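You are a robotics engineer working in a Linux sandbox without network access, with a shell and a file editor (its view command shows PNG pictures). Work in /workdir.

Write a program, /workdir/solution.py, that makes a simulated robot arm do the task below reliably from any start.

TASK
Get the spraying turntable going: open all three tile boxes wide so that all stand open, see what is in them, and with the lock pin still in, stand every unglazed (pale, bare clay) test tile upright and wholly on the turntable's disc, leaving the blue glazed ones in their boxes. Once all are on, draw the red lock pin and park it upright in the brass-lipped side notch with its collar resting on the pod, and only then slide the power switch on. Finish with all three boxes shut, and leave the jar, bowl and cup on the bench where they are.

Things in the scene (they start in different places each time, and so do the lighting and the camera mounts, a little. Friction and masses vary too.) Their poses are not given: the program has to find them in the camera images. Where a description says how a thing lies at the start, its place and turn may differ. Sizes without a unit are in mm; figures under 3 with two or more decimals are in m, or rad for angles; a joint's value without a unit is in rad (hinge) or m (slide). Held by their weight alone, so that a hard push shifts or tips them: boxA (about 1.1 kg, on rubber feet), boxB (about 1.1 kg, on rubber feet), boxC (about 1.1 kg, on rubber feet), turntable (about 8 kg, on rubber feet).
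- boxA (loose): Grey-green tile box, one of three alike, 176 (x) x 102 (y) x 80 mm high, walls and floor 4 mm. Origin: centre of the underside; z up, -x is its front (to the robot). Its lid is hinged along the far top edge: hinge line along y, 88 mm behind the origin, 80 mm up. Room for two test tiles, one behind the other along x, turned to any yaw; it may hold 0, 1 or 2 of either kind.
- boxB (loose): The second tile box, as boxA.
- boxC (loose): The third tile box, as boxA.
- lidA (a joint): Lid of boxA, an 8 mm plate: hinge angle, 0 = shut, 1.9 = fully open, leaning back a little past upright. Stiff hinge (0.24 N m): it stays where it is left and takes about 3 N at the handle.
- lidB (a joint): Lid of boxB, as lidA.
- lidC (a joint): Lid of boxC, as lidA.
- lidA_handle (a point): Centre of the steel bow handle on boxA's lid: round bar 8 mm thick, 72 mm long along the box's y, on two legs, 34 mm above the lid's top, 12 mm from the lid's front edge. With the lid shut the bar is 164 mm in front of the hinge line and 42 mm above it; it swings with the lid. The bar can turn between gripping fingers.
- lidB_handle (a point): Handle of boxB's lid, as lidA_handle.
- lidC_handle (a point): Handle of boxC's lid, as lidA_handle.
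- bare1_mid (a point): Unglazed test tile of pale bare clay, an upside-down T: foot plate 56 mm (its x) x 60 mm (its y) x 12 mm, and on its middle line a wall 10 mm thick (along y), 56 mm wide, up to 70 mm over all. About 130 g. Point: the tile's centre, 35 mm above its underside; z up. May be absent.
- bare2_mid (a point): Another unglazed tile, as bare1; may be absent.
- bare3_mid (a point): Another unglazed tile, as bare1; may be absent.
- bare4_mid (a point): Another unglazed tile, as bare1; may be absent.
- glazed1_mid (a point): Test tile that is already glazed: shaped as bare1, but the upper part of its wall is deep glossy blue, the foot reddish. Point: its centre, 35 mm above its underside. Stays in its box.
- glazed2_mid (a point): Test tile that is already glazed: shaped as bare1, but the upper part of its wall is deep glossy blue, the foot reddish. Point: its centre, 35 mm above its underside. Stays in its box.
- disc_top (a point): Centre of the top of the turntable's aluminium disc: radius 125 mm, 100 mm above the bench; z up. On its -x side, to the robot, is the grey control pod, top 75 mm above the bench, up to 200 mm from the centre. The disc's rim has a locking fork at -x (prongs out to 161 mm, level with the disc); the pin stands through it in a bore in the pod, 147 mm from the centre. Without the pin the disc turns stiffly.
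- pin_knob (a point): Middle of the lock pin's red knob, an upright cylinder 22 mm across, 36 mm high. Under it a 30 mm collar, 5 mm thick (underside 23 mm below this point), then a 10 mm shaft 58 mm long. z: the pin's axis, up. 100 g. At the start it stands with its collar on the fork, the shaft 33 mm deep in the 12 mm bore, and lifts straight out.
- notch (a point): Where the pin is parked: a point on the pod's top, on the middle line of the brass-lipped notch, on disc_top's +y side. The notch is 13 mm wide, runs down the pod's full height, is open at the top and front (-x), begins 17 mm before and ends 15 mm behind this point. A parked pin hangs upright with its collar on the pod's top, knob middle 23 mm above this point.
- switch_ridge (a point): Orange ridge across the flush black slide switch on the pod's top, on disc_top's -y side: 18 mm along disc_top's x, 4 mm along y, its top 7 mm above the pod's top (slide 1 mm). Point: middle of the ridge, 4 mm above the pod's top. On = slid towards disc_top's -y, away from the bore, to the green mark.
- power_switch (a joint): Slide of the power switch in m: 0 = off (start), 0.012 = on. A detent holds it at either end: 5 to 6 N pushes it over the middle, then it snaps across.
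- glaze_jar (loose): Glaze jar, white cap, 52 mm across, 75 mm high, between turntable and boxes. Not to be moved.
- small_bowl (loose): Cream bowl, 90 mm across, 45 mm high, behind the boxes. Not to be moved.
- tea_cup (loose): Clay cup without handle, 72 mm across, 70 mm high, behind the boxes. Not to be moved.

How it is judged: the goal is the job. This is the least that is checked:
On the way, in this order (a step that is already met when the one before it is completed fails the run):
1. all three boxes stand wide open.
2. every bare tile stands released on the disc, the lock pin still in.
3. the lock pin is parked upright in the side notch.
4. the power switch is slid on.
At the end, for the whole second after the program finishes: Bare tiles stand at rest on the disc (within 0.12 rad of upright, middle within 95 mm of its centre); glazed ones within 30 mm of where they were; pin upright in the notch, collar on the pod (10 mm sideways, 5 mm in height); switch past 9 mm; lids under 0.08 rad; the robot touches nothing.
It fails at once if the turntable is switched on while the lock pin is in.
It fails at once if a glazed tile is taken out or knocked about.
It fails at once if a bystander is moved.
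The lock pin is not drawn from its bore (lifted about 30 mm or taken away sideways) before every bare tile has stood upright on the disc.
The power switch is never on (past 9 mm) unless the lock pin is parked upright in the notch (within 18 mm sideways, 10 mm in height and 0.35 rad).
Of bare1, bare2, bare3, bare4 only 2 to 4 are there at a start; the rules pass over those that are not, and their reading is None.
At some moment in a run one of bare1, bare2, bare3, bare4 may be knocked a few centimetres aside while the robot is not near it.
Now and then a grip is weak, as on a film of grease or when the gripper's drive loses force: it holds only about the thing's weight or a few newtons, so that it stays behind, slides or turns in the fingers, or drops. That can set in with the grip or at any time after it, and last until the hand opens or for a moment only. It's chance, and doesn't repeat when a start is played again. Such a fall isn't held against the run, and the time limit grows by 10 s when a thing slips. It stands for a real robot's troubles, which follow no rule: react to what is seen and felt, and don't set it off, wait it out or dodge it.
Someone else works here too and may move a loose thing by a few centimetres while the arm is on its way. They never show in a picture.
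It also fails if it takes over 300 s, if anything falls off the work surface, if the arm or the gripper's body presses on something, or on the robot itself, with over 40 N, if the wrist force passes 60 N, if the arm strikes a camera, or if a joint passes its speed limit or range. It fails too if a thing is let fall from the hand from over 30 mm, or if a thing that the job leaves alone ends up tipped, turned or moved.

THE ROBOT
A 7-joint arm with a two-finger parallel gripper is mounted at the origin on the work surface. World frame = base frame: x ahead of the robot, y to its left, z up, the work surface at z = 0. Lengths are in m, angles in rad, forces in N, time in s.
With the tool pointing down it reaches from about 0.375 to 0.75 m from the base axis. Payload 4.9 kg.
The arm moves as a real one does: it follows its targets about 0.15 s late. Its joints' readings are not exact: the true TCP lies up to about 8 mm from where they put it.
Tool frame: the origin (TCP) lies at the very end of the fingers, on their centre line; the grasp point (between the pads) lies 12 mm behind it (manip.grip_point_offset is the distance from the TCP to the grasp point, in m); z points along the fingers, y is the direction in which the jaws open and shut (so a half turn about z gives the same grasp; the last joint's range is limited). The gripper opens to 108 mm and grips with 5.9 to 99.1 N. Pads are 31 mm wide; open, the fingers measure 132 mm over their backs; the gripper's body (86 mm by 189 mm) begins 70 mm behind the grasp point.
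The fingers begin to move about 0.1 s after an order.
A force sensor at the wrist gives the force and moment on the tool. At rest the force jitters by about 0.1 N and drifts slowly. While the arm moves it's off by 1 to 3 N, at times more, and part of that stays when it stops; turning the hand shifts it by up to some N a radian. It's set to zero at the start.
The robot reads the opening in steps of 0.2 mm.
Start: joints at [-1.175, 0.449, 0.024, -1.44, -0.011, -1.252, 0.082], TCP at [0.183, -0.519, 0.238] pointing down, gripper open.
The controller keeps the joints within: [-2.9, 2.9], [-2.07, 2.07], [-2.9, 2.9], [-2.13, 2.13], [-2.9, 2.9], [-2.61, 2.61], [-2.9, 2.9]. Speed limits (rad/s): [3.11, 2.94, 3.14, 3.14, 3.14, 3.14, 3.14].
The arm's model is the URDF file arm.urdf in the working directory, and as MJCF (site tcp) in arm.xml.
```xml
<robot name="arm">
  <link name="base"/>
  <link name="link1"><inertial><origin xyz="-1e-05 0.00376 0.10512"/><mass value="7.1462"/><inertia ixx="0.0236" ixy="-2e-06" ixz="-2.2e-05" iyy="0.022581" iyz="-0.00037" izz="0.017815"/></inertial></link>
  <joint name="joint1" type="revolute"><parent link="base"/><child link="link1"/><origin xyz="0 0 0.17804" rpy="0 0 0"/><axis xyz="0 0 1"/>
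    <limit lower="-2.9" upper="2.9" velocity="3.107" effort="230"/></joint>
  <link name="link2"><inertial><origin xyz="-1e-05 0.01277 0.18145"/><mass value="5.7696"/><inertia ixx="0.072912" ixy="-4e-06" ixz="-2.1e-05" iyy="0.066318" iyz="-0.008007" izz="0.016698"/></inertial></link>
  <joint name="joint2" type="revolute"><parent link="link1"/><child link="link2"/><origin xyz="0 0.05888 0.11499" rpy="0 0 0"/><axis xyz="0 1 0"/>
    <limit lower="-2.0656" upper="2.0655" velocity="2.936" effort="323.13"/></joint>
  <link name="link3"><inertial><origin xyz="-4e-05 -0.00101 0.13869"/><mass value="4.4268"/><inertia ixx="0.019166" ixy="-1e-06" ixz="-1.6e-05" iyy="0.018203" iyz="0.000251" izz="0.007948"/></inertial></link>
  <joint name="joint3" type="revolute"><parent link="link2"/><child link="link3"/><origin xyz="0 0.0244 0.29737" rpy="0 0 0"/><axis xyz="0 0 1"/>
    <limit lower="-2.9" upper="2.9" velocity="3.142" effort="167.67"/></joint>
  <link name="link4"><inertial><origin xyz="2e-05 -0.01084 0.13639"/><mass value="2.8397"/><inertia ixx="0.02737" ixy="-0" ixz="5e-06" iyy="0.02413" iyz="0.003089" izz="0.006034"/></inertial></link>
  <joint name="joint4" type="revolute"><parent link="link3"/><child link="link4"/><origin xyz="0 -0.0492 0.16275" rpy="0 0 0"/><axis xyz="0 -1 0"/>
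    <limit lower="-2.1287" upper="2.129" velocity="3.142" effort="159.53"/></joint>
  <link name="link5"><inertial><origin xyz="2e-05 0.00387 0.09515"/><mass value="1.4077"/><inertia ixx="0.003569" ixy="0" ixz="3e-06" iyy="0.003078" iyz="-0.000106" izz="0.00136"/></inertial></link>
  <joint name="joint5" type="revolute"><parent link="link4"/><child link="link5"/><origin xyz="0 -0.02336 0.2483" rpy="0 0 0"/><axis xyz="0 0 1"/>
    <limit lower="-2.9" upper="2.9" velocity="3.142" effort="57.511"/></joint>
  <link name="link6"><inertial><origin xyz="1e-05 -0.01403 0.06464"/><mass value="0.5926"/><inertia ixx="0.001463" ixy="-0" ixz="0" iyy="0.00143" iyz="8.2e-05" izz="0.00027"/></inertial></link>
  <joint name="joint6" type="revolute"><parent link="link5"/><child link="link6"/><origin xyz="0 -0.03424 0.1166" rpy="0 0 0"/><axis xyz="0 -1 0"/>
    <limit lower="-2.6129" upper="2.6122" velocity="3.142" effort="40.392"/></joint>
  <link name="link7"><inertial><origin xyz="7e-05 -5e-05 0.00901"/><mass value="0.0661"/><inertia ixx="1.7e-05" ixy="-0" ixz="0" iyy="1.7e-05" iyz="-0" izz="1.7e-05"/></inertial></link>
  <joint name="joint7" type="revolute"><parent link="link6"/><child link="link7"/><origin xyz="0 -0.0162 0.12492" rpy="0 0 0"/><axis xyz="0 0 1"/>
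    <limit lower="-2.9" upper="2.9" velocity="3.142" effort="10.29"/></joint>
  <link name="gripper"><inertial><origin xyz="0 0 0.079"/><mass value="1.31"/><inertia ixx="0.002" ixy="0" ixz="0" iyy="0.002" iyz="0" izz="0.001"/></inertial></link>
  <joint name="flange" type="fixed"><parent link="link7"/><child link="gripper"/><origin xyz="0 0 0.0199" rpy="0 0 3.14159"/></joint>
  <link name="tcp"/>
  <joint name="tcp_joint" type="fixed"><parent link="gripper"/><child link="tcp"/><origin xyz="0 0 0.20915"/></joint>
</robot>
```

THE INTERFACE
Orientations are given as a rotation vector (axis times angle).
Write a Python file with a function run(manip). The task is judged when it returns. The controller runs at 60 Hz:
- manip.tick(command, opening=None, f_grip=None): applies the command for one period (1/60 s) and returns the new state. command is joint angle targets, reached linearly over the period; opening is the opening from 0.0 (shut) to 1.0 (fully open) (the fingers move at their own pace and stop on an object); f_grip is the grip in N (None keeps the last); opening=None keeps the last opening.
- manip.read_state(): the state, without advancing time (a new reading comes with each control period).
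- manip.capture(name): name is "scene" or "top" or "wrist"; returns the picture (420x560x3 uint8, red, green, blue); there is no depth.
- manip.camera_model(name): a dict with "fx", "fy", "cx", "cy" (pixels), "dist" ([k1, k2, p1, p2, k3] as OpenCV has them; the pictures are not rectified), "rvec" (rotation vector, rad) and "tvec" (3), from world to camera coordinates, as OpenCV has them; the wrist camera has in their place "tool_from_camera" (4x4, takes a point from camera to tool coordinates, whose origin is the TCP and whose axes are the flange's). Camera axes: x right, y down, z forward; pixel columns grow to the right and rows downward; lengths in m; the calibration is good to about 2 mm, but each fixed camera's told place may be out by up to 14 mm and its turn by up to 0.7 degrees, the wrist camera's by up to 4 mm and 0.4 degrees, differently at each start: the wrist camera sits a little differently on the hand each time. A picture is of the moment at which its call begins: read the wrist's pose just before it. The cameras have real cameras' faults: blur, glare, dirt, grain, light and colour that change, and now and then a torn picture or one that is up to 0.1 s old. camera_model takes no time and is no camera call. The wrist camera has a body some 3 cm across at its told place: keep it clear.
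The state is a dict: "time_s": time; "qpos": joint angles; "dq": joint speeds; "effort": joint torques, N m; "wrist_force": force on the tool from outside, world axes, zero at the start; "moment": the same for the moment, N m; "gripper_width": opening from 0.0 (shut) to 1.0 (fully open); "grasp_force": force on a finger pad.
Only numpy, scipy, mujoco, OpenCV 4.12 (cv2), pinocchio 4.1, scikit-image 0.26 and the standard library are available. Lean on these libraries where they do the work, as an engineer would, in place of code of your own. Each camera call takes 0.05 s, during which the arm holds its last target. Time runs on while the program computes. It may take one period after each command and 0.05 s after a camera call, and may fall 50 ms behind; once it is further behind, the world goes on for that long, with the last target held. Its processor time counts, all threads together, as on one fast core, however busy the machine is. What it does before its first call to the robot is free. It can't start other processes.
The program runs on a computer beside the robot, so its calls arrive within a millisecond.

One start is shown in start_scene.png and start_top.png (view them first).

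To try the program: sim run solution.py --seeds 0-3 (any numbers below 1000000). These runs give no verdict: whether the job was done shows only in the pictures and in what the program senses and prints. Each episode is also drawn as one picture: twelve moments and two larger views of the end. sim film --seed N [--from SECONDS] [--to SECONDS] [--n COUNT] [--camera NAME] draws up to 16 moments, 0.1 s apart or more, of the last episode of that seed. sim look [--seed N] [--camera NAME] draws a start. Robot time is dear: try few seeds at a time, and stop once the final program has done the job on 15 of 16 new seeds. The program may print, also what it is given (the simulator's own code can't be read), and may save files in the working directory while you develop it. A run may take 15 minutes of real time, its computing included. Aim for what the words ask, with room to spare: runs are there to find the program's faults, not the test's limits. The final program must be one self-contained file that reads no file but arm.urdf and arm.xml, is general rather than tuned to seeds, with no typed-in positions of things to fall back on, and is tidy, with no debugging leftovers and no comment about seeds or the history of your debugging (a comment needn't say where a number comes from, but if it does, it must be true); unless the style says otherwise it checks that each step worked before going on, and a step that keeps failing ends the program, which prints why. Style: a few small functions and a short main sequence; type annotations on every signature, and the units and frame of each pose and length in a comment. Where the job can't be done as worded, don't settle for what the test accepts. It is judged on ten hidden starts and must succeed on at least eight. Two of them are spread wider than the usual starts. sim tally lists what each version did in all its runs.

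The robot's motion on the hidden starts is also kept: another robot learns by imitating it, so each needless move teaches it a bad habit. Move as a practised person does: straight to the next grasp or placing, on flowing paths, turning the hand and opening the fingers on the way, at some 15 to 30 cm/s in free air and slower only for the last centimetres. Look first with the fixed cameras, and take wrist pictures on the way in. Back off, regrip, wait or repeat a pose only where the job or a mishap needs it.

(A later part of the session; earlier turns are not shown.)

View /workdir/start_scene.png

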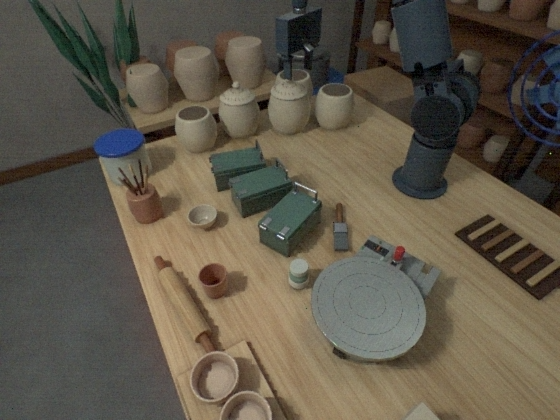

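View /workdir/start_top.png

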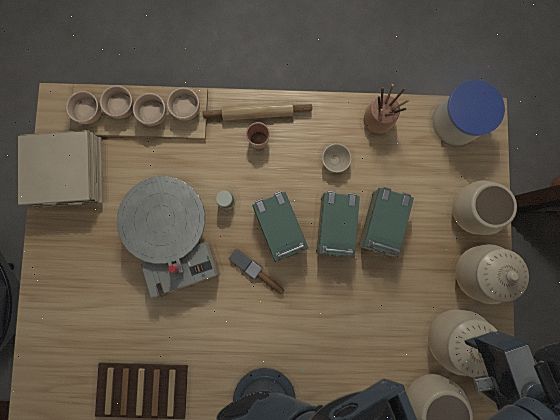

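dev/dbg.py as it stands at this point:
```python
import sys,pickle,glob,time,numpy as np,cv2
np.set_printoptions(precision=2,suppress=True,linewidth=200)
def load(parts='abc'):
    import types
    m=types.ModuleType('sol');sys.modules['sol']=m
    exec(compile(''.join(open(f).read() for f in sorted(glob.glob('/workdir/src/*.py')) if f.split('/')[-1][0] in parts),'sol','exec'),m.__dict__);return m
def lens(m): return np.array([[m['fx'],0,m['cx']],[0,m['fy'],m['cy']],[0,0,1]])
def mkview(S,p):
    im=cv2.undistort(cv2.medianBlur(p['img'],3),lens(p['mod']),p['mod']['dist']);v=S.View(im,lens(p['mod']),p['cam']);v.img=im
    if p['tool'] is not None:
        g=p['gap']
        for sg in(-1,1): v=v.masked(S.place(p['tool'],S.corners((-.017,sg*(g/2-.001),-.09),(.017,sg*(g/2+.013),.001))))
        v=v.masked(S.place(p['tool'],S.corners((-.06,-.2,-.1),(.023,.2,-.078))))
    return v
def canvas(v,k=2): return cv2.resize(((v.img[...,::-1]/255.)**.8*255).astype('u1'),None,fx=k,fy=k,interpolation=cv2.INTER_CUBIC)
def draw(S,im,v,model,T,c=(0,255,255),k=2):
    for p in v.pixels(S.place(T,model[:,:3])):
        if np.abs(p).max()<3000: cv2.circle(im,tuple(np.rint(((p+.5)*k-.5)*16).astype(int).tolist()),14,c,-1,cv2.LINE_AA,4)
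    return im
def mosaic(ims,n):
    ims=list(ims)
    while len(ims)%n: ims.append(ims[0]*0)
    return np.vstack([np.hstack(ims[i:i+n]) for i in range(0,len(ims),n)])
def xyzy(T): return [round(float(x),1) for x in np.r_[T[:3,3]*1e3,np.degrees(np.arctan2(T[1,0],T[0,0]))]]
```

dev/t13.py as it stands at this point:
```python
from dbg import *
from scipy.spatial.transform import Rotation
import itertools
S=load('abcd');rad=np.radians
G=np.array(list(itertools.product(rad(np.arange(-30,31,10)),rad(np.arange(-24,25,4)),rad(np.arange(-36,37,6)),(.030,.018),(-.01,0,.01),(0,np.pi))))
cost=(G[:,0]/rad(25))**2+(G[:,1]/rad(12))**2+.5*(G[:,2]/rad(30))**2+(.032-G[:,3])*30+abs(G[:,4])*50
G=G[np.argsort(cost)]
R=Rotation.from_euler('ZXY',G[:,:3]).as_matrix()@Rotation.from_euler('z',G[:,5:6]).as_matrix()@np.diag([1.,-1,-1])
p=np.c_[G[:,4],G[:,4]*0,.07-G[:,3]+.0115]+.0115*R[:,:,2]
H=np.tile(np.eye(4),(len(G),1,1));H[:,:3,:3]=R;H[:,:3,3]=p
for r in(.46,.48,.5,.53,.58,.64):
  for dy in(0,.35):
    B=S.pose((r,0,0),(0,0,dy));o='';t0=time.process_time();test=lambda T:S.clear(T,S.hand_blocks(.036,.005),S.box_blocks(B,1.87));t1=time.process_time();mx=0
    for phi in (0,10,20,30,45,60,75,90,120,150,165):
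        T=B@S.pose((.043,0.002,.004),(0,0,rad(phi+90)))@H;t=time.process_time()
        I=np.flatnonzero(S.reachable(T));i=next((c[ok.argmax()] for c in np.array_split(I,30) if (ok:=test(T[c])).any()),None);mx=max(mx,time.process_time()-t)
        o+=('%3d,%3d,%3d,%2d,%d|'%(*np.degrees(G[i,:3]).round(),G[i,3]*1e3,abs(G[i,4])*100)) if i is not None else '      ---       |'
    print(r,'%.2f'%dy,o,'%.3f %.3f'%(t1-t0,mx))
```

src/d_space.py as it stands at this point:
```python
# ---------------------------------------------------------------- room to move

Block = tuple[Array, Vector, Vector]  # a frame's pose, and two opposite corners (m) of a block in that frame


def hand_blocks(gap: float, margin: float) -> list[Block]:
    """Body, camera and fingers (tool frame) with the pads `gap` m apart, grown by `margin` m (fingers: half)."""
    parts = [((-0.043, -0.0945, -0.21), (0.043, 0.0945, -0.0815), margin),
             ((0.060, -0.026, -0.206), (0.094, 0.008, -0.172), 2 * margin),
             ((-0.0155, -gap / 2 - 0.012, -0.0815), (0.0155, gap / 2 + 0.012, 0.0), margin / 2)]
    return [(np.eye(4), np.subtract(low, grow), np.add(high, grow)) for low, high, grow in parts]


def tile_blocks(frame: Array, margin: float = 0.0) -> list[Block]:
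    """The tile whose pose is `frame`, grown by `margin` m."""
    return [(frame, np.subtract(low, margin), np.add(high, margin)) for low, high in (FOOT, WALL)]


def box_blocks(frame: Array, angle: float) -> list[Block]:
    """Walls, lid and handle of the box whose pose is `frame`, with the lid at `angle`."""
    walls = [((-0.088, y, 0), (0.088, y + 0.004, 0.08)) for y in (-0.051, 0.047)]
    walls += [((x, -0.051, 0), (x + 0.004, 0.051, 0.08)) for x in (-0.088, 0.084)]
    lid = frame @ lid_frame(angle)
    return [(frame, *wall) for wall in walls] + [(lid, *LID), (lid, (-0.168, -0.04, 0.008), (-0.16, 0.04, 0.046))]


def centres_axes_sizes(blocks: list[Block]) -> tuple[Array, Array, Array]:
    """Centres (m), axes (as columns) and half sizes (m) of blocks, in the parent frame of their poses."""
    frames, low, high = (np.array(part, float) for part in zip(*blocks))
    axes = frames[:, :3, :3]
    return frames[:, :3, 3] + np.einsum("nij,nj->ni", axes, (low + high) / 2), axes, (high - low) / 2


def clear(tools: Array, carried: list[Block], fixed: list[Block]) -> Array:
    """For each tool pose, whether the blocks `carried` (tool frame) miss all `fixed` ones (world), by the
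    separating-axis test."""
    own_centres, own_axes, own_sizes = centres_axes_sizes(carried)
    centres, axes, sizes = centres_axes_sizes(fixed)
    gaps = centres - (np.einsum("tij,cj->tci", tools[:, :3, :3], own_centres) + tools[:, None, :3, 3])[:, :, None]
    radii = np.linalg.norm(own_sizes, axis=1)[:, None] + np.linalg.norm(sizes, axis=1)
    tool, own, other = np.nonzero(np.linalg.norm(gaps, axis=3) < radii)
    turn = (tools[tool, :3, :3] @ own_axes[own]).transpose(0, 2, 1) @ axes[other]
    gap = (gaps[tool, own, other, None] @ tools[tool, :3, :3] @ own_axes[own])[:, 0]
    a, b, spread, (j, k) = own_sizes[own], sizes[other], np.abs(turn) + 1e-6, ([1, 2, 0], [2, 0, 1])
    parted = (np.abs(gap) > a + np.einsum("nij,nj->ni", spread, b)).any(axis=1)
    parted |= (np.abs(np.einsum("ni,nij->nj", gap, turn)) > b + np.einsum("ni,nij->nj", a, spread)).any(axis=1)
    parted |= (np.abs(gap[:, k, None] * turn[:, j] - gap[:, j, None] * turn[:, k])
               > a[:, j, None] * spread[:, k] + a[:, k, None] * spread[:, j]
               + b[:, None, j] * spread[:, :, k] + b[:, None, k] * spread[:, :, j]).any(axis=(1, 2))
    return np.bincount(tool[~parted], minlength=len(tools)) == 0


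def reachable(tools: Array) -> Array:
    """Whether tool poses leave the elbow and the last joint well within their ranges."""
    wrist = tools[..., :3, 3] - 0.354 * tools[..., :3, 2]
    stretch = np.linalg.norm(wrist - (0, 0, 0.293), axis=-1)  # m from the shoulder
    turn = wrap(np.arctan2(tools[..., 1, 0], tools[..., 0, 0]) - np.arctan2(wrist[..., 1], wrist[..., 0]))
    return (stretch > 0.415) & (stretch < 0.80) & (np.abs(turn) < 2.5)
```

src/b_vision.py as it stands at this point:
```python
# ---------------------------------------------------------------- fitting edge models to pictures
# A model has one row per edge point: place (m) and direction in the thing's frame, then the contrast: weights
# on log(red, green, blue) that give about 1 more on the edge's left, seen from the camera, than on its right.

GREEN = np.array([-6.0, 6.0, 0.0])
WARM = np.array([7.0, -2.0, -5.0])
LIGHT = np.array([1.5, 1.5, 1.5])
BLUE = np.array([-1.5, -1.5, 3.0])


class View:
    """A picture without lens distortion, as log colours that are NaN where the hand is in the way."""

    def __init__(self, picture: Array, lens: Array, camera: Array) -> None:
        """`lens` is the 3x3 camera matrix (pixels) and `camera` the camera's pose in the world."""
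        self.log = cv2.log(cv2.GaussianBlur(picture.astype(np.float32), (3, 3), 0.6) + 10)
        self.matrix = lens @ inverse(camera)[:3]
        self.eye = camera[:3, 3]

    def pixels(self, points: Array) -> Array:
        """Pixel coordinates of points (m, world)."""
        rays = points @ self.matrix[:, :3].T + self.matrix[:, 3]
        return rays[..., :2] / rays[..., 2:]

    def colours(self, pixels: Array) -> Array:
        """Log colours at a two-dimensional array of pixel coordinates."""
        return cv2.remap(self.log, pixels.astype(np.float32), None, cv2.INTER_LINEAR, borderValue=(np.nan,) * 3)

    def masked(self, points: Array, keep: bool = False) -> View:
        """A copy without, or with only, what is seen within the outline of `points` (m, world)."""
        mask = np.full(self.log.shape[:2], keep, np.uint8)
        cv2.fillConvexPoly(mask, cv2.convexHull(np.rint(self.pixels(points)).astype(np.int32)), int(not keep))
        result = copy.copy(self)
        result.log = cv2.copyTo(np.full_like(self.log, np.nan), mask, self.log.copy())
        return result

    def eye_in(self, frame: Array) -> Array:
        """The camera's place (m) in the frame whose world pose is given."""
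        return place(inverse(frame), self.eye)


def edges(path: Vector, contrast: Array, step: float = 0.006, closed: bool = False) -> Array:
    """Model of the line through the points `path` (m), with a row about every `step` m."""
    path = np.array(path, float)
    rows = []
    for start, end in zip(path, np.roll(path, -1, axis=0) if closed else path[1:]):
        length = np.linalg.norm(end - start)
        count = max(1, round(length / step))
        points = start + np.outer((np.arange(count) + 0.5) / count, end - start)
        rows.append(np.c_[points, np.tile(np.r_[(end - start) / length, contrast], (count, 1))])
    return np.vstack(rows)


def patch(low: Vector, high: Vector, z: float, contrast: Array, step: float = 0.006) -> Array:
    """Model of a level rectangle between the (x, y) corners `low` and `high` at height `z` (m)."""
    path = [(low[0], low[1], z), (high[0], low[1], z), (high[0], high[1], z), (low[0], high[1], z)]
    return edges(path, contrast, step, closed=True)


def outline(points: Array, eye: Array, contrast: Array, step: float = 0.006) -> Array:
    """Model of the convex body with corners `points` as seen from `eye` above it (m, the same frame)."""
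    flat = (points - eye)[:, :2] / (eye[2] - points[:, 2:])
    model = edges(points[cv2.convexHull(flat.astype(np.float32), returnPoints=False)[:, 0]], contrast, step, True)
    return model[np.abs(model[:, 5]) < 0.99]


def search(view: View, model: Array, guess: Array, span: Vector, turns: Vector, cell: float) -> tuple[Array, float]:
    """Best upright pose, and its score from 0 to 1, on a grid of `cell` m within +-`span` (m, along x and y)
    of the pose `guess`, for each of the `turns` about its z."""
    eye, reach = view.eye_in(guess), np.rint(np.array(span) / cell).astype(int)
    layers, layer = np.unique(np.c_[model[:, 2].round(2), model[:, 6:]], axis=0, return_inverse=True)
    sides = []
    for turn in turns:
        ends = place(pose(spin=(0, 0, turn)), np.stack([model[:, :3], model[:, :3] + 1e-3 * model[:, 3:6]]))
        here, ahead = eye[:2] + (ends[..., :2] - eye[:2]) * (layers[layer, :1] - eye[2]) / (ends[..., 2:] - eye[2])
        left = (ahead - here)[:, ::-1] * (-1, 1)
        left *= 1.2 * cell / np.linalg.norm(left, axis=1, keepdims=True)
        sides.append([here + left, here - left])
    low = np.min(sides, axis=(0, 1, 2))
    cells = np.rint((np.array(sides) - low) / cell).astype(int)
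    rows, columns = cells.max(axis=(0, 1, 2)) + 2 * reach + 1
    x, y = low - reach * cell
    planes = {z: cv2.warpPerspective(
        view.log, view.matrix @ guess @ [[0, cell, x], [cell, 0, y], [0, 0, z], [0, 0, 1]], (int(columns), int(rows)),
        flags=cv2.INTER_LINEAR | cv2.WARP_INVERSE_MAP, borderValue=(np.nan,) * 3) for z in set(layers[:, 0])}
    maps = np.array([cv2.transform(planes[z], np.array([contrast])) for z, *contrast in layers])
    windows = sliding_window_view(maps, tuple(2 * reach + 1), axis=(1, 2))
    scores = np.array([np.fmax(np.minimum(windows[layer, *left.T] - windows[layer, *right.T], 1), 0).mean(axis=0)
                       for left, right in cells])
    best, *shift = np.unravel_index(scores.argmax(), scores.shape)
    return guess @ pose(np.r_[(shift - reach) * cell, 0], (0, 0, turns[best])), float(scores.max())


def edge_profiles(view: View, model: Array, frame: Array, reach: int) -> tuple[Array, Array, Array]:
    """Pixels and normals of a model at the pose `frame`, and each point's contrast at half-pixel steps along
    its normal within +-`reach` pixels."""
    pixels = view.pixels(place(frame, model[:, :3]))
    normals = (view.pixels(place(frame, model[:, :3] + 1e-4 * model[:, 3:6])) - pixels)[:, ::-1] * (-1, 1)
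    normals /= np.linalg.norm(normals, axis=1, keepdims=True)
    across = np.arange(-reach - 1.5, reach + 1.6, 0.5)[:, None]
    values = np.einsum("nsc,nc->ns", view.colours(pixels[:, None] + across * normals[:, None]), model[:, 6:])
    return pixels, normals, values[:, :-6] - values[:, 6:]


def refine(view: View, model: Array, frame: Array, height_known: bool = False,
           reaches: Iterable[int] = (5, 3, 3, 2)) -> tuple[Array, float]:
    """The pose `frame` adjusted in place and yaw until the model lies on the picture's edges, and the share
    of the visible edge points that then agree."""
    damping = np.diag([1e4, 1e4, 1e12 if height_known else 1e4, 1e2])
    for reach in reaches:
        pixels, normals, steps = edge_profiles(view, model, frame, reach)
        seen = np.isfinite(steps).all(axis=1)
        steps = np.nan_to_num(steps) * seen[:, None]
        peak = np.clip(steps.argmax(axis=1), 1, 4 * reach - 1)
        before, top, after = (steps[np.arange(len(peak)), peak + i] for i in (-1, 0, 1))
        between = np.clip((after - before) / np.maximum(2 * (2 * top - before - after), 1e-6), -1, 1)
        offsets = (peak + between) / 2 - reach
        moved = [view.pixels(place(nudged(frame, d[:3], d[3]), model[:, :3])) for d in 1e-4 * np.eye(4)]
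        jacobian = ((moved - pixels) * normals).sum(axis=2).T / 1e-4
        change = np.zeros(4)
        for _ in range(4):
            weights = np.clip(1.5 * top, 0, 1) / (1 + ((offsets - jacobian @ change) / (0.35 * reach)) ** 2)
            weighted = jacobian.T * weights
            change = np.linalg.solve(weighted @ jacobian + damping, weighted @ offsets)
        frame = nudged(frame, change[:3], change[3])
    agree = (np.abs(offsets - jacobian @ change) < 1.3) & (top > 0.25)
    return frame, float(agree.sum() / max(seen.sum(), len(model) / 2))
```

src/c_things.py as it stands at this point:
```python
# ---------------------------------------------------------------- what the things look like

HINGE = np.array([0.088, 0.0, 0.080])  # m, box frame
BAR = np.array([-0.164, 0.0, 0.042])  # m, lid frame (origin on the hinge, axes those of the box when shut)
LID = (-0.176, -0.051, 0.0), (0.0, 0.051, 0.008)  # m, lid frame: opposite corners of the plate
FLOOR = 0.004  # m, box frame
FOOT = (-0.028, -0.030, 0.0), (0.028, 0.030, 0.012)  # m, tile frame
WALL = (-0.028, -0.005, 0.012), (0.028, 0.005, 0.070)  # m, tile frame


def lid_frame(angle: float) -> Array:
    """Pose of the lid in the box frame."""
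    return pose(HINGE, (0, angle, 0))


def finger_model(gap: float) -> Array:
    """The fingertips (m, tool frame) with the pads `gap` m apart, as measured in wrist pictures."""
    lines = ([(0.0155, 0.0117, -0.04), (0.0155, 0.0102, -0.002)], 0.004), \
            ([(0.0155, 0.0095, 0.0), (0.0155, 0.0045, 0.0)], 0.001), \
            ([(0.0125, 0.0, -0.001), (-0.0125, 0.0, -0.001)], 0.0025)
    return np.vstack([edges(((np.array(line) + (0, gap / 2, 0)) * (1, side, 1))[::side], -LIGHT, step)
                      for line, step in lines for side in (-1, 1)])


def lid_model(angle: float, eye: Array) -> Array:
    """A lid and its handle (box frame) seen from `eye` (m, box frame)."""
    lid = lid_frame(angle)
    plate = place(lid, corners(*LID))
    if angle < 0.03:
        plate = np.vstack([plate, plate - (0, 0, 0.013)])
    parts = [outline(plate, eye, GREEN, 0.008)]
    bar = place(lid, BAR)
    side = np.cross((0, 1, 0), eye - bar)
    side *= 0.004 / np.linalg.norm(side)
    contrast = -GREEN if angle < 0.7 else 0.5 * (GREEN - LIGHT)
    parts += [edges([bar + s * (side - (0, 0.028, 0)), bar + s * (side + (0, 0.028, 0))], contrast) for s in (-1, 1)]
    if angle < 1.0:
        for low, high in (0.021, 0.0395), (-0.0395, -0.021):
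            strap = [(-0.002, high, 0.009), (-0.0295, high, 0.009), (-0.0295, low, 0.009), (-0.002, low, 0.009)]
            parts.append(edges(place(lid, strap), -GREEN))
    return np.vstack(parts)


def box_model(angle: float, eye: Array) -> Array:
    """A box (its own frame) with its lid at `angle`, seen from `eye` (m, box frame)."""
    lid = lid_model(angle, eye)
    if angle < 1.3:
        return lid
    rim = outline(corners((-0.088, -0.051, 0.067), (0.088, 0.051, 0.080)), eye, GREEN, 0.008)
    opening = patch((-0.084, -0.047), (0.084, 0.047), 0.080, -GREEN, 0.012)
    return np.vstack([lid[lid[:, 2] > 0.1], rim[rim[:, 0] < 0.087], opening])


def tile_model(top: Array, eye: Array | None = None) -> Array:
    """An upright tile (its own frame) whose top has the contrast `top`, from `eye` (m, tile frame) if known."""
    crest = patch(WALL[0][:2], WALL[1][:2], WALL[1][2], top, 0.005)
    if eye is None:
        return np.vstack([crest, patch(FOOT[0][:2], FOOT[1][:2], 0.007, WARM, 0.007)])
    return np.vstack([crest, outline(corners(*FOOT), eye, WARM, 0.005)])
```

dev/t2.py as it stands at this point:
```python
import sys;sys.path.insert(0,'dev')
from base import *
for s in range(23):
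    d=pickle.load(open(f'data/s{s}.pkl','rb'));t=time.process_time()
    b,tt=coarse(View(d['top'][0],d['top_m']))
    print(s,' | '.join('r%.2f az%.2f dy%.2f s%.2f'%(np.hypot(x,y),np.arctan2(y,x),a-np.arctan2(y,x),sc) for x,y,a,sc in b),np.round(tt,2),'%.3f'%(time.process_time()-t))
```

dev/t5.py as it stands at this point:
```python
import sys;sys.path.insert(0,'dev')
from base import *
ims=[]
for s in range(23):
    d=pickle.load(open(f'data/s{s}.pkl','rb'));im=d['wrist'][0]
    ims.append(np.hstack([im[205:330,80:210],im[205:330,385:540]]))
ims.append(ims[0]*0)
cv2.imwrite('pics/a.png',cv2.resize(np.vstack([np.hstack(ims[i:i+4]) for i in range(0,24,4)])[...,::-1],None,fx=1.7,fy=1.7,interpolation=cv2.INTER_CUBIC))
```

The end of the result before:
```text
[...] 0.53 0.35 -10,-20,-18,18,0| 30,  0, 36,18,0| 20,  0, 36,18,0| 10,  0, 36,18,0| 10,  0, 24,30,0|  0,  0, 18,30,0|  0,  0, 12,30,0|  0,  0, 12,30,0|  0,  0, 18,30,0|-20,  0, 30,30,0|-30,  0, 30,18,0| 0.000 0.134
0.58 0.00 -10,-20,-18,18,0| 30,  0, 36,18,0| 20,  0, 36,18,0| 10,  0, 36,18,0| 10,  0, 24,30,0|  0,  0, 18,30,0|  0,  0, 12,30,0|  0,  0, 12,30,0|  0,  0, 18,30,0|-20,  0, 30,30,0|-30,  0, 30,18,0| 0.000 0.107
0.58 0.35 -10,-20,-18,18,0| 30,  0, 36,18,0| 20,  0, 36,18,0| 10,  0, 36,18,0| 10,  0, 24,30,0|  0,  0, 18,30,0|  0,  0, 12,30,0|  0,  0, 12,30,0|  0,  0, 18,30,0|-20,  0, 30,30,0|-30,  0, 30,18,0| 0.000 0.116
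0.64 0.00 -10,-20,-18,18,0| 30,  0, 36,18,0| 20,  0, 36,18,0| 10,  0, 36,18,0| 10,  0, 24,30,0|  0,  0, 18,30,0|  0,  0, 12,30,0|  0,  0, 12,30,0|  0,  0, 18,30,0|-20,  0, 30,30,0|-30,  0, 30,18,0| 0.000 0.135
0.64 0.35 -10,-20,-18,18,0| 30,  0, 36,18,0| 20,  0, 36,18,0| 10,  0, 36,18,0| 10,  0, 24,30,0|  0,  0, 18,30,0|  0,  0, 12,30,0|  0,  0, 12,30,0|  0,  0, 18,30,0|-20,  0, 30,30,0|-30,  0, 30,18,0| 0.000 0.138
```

```bash
cd /workdir; python3 - <<'E'
s=open('src/d_space.py').read()
s=s.replace("""((-0.0155, -gap / 2 - 0.012, -0.0815), (0.0155, gap / 2 + 0.012, 0.0), margin / 2)]""","""((-0.0155, gap / 2, -0.0815), (0.0155, gap / 2 + 0.012, 0.0), margin / 2),
             ((-0.0155, -gap / 2 - 0.012, -0.0815), (0.0155, -gap / 2, 0.0), margin / 2)]""")
open('src/d_space.py','w').write(s)
E
cat > dev/t13.py <<'E'
from dbg import *
from scipy.spatial.transform import Rotation
import itertools
S=load('abcd');rad=np.radians
def cands(d):
    G=np.array(list(itertools.product(rad(np.arange(-42,43,6)),(.030,.018),(0,),(0,np.pi))))
    G=G[np.argsort(abs(G[:,0])+(.03-G[:,1])*20+abs(G[:,2])*20)]
    R=Rotation.from_euler('ZYZ',np.c_[G[:,0]*0+d,G[:,0],G[:,3]]).as_matrix()@np.diag([1.,-1,-1])
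    H=np.tile(np.eye(4),(len(G),1,1));H[:,:3,:3]=R;H[:,:3,3]=np.c_[G[:,2],G[:,2]*0,.07-G[:,1]+.0115]+.0115*R[:,:,2];return G,H
C={d:cands(rad(d)) for d in sorted(range(-49,50,7),key=abs)}
for r,dy,x,y in [(r,dy,.043,.003) for r in(.44,.46,.48,.5,.55,.64) for dy in(0,.35)]+[(.55,0,.05,.01),(.55,0,.03,-.014)]:
    B=S.pose((r,0,0),(0,0,dy));o='';mx=0
    for phi in (0,5,10,20,30,45,60,90,120,150,165,175):
        T0=B@S.pose((x,y,.004),(0,0,rad(phi+90)));t=time.process_time();fixed=S.box_blocks(B,1.87)+S.tile_blocks(T0)+S.tile_blocks(B@S.pose((-.042,0,.004)))
        res='     ---    |'
        for d,(G,H) in C.items():
            T=T0@H;ok=S.reachable(T)
            for gap in (.03+.03*np.tan(rad(abs(d))),.024+.03*np.tan(rad(abs(d)))):
                good=ok&S.clear(T,S.hand_blocks(gap,.004),fixed)
                if good.any(): break
            if good.any(): i=good.argmax();res='%3d,%3d,%2d,%2d|'%(d,np.degrees(G[i,0]).round(),G[i,1]*1e3,gap*1e3);break
        mx=max(mx,time.process_time()-t);o+=res
    print('%.2f %.2f'%(r,dy),o,'%.3f'%(mx))
E
python3 dev/t13.py
```

```text
0.44 0.00      ---    |     ---    |     ---    |     ---    |  0, 42,18,24| 21, 12,30,41|  7, 12,30,33|  0,  6,30,30| -7, 12,30,33|-35, 12,18,45|     ---    |     ---    | 0.071
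0.44 0.35      ---    |     ---    |     ---    |     ---    | 35, 12,30,45| 21, 12,30,41|  7, 12,30,33|  0,  6,30,30|  0, 18,30,30| -7, 42,18,33|-21, 42,18,35|     ---    | 0.073
0.46 0.00      ---    |     ---    |     ---    | 28, 24,18,39|  0, 42,18,24| -7, 36,18,33|  0, 18,30,30|  0,  6,30,30|  0, 18,30,30|-28, 18,18,45|     ---    |     ---    | 0.094
0.46 0.35      ---    |     ---    |     ---    |     ---    | 35, 12,30,45| 21, 12,30,41|  7, 12,30,33|  0,  6,30,30|  0, 18,30,30| -7, 42,18,33|-21, 42,18,35|     ---    | 0.064
0.48 0.00      ---    |     ---    |     ---    | 28, 24,18,39|  0, 42,18,24|  0, 30,18,30|  0, 18,30,30|  0,  6,30,30|  0, 18,30,30| -7, 42,18,33|-21, 42,18,35|     ---    | 0.064
0.48 0.35      ---    |     ---    |     ---    | 35, 18,18,45| 28, 18,18,45| 14, 18,30,37|  0, 18,30,30|  0,  6,30,30|  0, 18,30,30| -7, 42,18,33|-21, 42,18,35|     ---    | 0.064
0.50 0.00      ---    |     ---    |     ---    | 28, 24,18,39|  0, 42,18,24|  0, 30,18,30|  0, 18,30,30|  0,  6,30,30|  0, 18,30,30| -7, 42,18,33|-21, 42,18,35|     ---    | 0.065
0.50 0.35      ---    |     ---    |     ---    | 28, 24,18,39| 21, 24,18,41|  7, 24,30,33|  0, 18,30,30|  0,  6,30,30|  0, 18,30,30| -7, 42,18,33|-21, 42,18,35|     ---    | 0.073
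0.55 0.00      ---    |     ---    |     ---    | 28, 24,18,39|  0, 42,18,24|  0, 30,18,30|  0, 18,30,30|  0,  6,30,30|  0, 18,30,30| -7, 42,18,33|-21, 42,18,35|     ---    | 0.064
0.55 0.35      ---    |     ---    |     ---    | 28, 24,18,39|  0, 42,18,24|  0, 30,18,30|  0, 18,30,30|  0,  6,30,30|  0, 18,30,30| -7, 42,18,33|-21, 42,18,35|     ---    | 0.061
0.64 0.00      ---    |     ---    |     ---    | 28, 24,18,39|  0, 42,18,24|  0, 30,18,30|  0, 18,30,30|  0,  6,30,30|  0, 18,30,30| -7, 42,18,33|-21, 42,18,35|     ---    | 0.060
0.64 0.35      ---    |     ---    |     ---    | 28, 24,18,39|  0, 42,18,24|  0, 30,18,30|  0, 18,30,30|  0,  6,30,30|  0, 18,30,30| -7, 42,18,33|-21, 42,18,35|     ---    | 0.057
0.55 0.00      ---    |     ---    |     ---    |     ---    |     ---    |     ---    |  0, 18,18,30|  0, 12,30,30|  0, 24,30,30|     ---    |     ---    |     ---    | 0.101
0.55 0.00      ---    |     ---    |     ---    |     ---    |     ---    |     ---    |  0, 18,30,24|  0,  6,30,30|  0,  6,30,24|     ---    |     ---    |     ---    | 0.083
```

```bash
cd /workdir; python3 - <<'E'
s=open('src/b_vision.py').read()
s=s.replace('''BLUE = np.array([-1.5, -1.5, 3.0])
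''','''GREY = np.array([-5.0, -1.0, 6.0])
CREST = np.array([0.0, 0.0, 4.0])  # a tile's top, pale or glazed, has more blue than its foot
''')
s=s.replace('''def search(view: View, model: Array, guess: Array, span: Vector, turns: Vector, cell: float) -> tuple[Array, float]:
    """Best upright pose, and its score from 0 to 1, on a grid of `cell` m within +-`span` (m, along x and y)
    of the pose `guess`, for each of the `turns` about its z."""''','''def search(view: View, model: Array, guess: Array, span: Vector, turns: Vector, cell: float,
           count: int = 1, spacing: float = 0.0) -> list[tuple[Array, float]]:
    """The `count` best poses, `spacing` m or more apart, with scores from 0 to 1. Tried are the `turns` about z
    on a grid of `cell` m within +-`span` (m, along x and y) of the pose `guess`."""''')
s=s.replace('''    best, *shift = np.unravel_index(scores.argmax(), scores.shape)
    return guess @ pose(np.r_[(shift - reach) * cell, 0], (0, 0, turns[best])), float(scores.max())
''','''    best, found = scores.max(axis=0), []
    for _ in range(count):
        _, score, _, (column, row) = cv2.minMaxLoc(best)
        shift = ((row, column) - reach) * cell
        found.append((guess @ pose((*shift, 0), (0, 0, turns[scores[:, row, column].argmax()])), score))
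        cv2.circle(best, (column, row), round(spacing / cell), 0, cv2.FILLED)
    return found
''')
s=s.replace('''    def masked(self, points: Array, keep: bool = False) -> View:
        """A copy without, or with only, what is seen within the outline of `points` (m, world)."""
        mask = np.full(self.log.shape[:2], keep, np.uint8)
        cv2.fillConvexPoly(mask, cv2.convexHull(np.rint(self.pixels(points)).astype(np.int32)), int(not keep))
        result = copy.copy(self)
        result.log = cv2.copyTo(np.full_like(self.log, np.nan), mask, self.log.copy())
        return result
''','''    def hull(self, points: Array) -> Array:
        return cv2.convexHull(np.rint(self.pixels(points)).astype(np.int32))

    def hide(self, points: Array) -> None:
        """Blank out the convex body with the corners `points` (m, world)."""
        cv2.fillConvexPoly(self.log, self.hull(points), (np.nan,) * 3)

    def through(self, points: Array) -> View:
        """A copy with only what is seen through the opening with the corners `points` (m, world)."""
        result = copy.copy(self)
        mask = cv2.fillConvexPoly(np.zeros(self.log.shape[:2], np.uint8), self.hull(points), 1)
        result.log = cv2.copyTo(self.log, mask, np.full_like(self.log, np.nan))
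        return result

    def colours_at(self, points: Array) -> Array:
        """Log colours of a list of points (m, world); NaN for those out of sight."""
        return self.colours(self.pixels(points)[None])[0]

    def share_seen(self, points: Array) -> float:
        return float(np.isfinite(self.colours_at(points)[:, 0]).mean())
''')
open('src/b_vision.py','w').write(s)

s=open('src/c_things.py').read()
s=s.replace('''

def lid_frame''','''DISC_TOP, POD_TOP = 0.100, 0.075  # m above the bench
BORE = np.array([-0.147, 0.0, DISC_TOP])  # m, turntable frame: underside of the pin's collar when it locks
NOTCH = np.array([-0.183, 0.0655, POD_TOP])  # m, turntable frame: the same when it is parked
RIDGE = np.array([-0.166, -0.0575, POD_TOP + 0.007])  # m, turntable frame: top of the switch's ridge when off
THROW = 0.012  # m, of the switch along -y
KNOB_TOP = 0.041  # m above the collar's underside


def lid_frame''',1)
i=s.index('def tile_model')
s=s[:i]+'''def tile_model(eye: Array | None = None) -> Array:
    """An upright tile (its own frame), seen from `eye` (m, tile frame) or else from roughly above."""
    crest = patch(WALL[0][:2], WALL[1][:2], WALL[1][2], CREST, 0.005)
    if eye is None:
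        return np.vstack([crest, patch(FOOT[0][:2], FOOT[1][:2], 0.007, WARM, 0.007)])
    return np.vstack([crest, outline(corners(*FOOT), eye, WARM, 0.005)])


def knob_model() -> Array:
    """The top of the upright pin's knob (frame under its collar)."""
    return edges(circle((0, 0, KNOB_TOP), 0.011, 14), -0.5 * GREEN, closed=True)


def turntable_model(step: float = 0.008) -> Array:
    """Disc, pod, switch track and notch (turntable frame), as measured in wrist pictures."""
    rim = edges(circle((0, 0, DISC_TOP), 0.125, round(0.45 / step)), GREY, 1.0, closed=True)
    pod = [(-0.102, 0.096, POD_TOP), (-0.2, 0.096, POD_TOP), (-0.2, -0.096, POD_TOP), (-0.102, -0.096, POD_TOP)]
    track = [(-0.153, -0.092, POD_TOP), (-0.153, -0.0325, POD_TOP), (-0.179, -0.0325, POD_TOP),
             (-0.179, -0.092, POD_TOP)]
    lips = [(-0.199, -0.0085), (-0.168, -0.0085), (-0.168, 0.0085), (-0.199, 0.0085)]
    return np.vstack([rim[rim[:, 0] > -0.085], edges(pod, GREY, step), edges(track, -LIGHT, step / 2),
                      edges([(x, NOTCH[1] + y, POD_TOP) for x, y in lips], -GREY, step / 2)])


'''
open('src/c_things.py','w').write(s)
E
cat > dev/t14.py <<'E'
from dbg import *
S=load('abc');ims=[]
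for s in range(23):
    d=pickle.load(open(f'data/s{s}.pkl','rb'));m=d['top_m']
    im=cv2.undistort(cv2.medianBlur(d['top'][0],3),lens(m),m['dist']);v=S.View(im,lens(m),np.linalg.inv(S.pose(m['tvec'],m['rvec'])));v.img=im
    t=time.process_time();G=S.pose((.53,0,0));turns=np.arange(-1.6,1.6,.12)
    bs=S.search(v,S.patch((-.088,-.051),(.088,.051),.088,S.GREEN,.02),G,(.24,.6),turns,.006,4,.09);t1=time.process_time()
    M=S.turntable_model(.03);M=np.vstack([M,S.edges(S.circle(S.BORE+[0,0,.041],.011,6),-S.GREEN*.5,1,True)])
    ts=S.search(v,M,G,(.24,.6),turns,.006,2,.1);t2=time.process_time();o='';im=canvas(v)
    for B,sc in bs[:3]:
        M=S.box_model(0,v.eye_in(B));B,s2=S.search(v,M,B,(.012,.012),np.arange(-3,4)*.05,.003)[0];B,q=S.refine(v,M,B,True,(3,2,2));o+=f'{sc:.2f} {s2:.2f} {q:.2f} | ';draw(S,im,v,M,B)
    T=ts[0][0];M=np.vstack([S.turntable_model(),S.knob_model()+np.r_[S.BORE,np.zeros(6)]]);T,s2=S.search(v,M,T,(.015,.015),np.arange(-5,6)*.03,.003)[0];T,q=S.refine(v,M,T,True,(3,2,2));draw(S,im,v,M,T)
    print(s,o,'4th %.2f'%bs[3][1],'TT %.2f (2nd %.2f) %.2f %.2f'%(ts[0][1],ts[1][1],s2,q),xyzy(T),'%.2f %.2f %.2f'%(t1-t,t2-t1,time.process_time()-t2));ims.append(im[280:660,140:920])
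cv2.imwrite('pics/a.png',mosaic([ims[i] for i in(0,5,6,9,11,13,16,18,20,21,22,3)],3))
E
python3 dev/t14.py
```

View /workdir/pics/a.png

```text
0 0.95 0.86 0.98 | 0.93 0.81 0.98 | 0.92 0.81 0.98 |  4th 0.37 TT 0.87 (2nd 0.42) 0.81 0.97 [510.9, 373.9, -0.0, 39.1] 0.04 0.11 0.07
1 0.99 0.81 1.00 | 0.98 0.81 0.99 | 0.97 0.72 0.96 |  4th 0.37 TT 0.90 (2nd 0.42) 0.90 0.96 [503.5, 360.9, -0.0, 28.7] 0.04 0.08 0.05
2 0.97 0.83 0.99 | 0.95 0.86 0.99 | 0.94 0.85 0.96 |  4th 0.39 TT 0.97 (2nd 0.51) 0.95 0.98 [569.1, 269.5, 0.0, 33.0] 0.03 0.06 0.04
3 0.93 0.70 0.98 | 0.91 0.61 0.92 | 0.74 0.56 0.96 |  4th 0.43 TT 0.92 (2nd 0.40) 0.89 0.88 [555.4, 290.1, -0.0, 27.1] 0.04 0.07 0.05
4 0.92 0.82 0.96 | 0.89 0.78 0.96 | 0.89 0.75 0.98 |  4th 0.38 TT 0.99 (2nd 0.42) 0.88 0.86 [522.7, 284.0, -0.0, 26.8] 0.04 0.07 0.04
5 0.95 0.88 0.99 | 0.95 0.87 0.95 | 0.94 0.83 0.97 |  4th 0.38 TT 0.84 (2nd 0.42) 0.74 0.86 [504.5, 389.3, -0.0, 37.4] 0.04 0.07 0.04
6 0.99 0.85 0.98 | 0.95 0.89 0.96 | 0.95 0.86 0.95 |  4th 0.43 TT 0.87 (2nd 0.45) 0.78 0.78 [515.7, 392.9, -0.0, 36.6] 0.04 0.07 0.05
7 1.00 0.85 1.00 | 0.98 0.83 0.97 | 0.96 0.86 0.99 |  4th 0.43 TT 0.96 (2nd 0.52) 0.91 0.94 [568.4, 277.4, -0.0, 29.6] 0.04 0.07 0.05
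8 0.96 0.81 0.97 | 0.96 0.85 1.00 | 0.93 0.83 0.96 |  4th 0.38 TT 0.86 (2nd 0.43) 0.88 0.91 [498.4, 336.2, 0.0, 28.4] 0.04 0.07 0.04
9 0.99 0.80 0.98 | 0.97 0.81 1.00 | 0.93 0.78 0.96 |  4th 0.42 TT 0.89 (2nd 0.47) 0.82 0.95 [564.0, 309.9, -0.0, 36.2] 0.03 0.06 0.05
10 1.00 0.83 1.00 | 0.96 0.88 1.00 | 0.94 0.79 0.99 |  4th 0.39 TT 0.97 (2nd 0.41) 0.93 0.98 [569.2, 269.5, -0.0, 39.7] 0.03 0.06 0.04
11 0.84 0.57 0.96 | 0.78 0.59 1.00 | 0.71 0.51 0.97 |  4th 0.35 TT 0.84 (2nd 0.42) 0.71 0.80 [494.4, 405.4, -0.0, 38.9] 0.03 0.07 0.04
12 0.96 0.84 1.00 | 0.93 0.77 0.98 | 0.92 0.65 0.96 |  4th 0.38 TT 0.90 (2nd 0.44) 0.89 0.89 [563.6, 292.6, -0.0, 29.1] 0.04 0.07 0.05
13 0.98 0.78 0.95 | 0.95 0.81 0.97 | 0.91 0.74 0.95 |  4th 0.40 TT 0.78 (2nd 0.43) 0.76 0.91 [605.4, 264.0, 0.0, 27.8] 0.04 0.07 0.05
14 0.96 0.89 0.99 | 0.92 0.84 0.96 | 0.92 0.74 0.96 |  4th 0.33 TT 0.87 (2nd 0.43) 0.80 0.87 [525.7, 306.6, -0.0, 30.6] 0.04 0.08 0.05
15 0.97 0.76 0.96 | 0.95 0.82 0.99 | 0.95 0.84 0.99 |  4th 0.38 TT 0.94 (2nd 0.41) 0.88 0.93 [562.6, 333.7, -0.0, 39.6] 0.05 0.07 0.05
16 0.95 0.79 0.96 | 0.95 0.80 0.96 | 0.93 0.59 0.94 |  4th 0.37 TT 0.88 (2nd 0.41) 0.76 0.75 [511.4, 366.6, -0.0, 41.4] 0.04 0.06 0.05
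17 0.99 0.89 0.98 | 0.95 0.91 0.99 | 0.85 0.60 0.99 |  4th 0.38 TT 0.96 (2nd 0.41) 0.90 0.97 [573.1, 264.6, -0.0, 19.0] 0.03 0.05 0.03
18 1.00 0.81 0.82 | 0.98 0.86 0.97 | 0.98 0.84 0.99 |  4th 0.49 TT 0.93 (2nd 0.42) 0.87 0.86 [545.5, 351.0, -0.0, 18.9] 0.04 0.07 0.05
19 0.96 0.83 0.99 | 0.95 0.70 1.00 | 0.88 0.53 0.96 |  4th 0.34 TT 0.96 (2nd 0.43) 0.90 0.96 [615.2, 257.8, -0.0, 33.5] 0.04 0.08 0.06
20 0.98 0.85 0.97 | 0.96 0.74 0.95 | 0.88 0.81 0.96 |  4th 0.35 TT 0.97 (2nd 0.45) 0.91 0.95 [591.9, 276.9, -0.0, 37.3] 0.06 0.07 0.06
21 0.93 0.85 0.99 | 0.90 0.79 0.97 | 0.90 0.78 0.98 |  4th 0.34 TT 0.85 (2nd 0.49) 0.85 0.93 [496.7, 412.7, 0.0, 34.5] 0.05 0.08 0.05
22 0.98 0.83 0.98 | 0.93 0.83 0.99 | 0.83 0.63 0.86 |  4th 0.39 TT 0.95 (2nd 0.48) 0.93 0.97 [568.7, 297.7, -0.0, 40.4] 0.04 0.07 0.05
```

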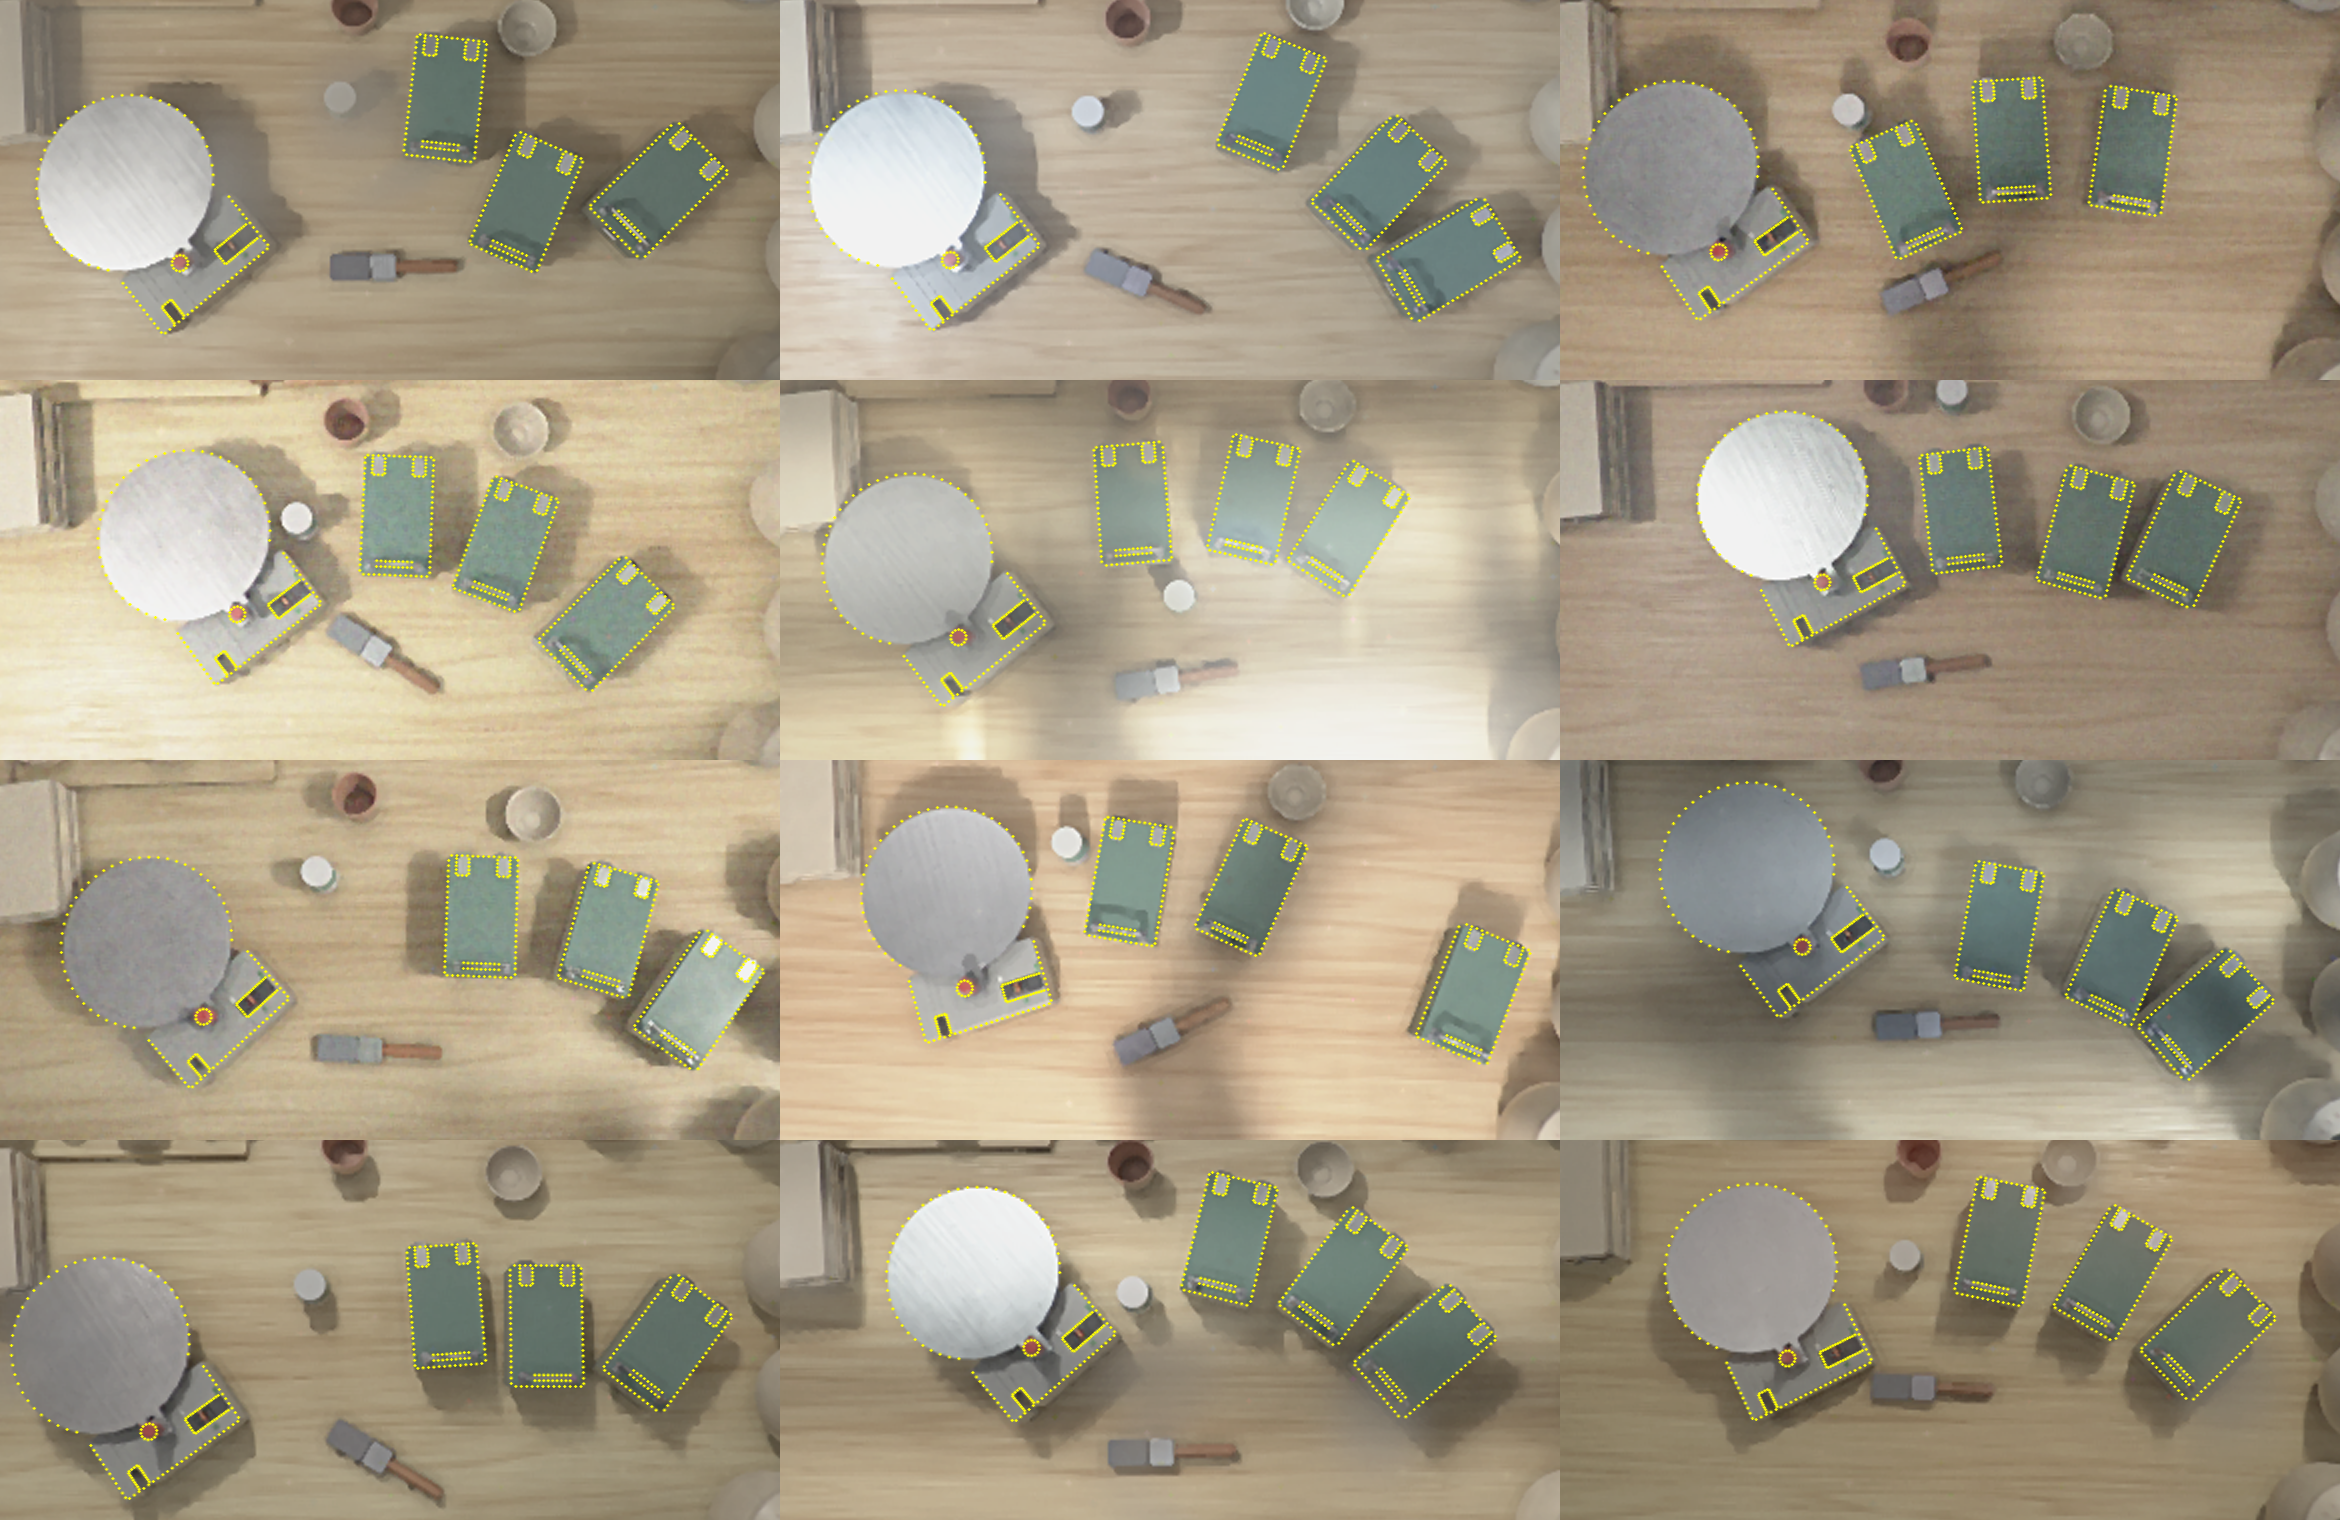

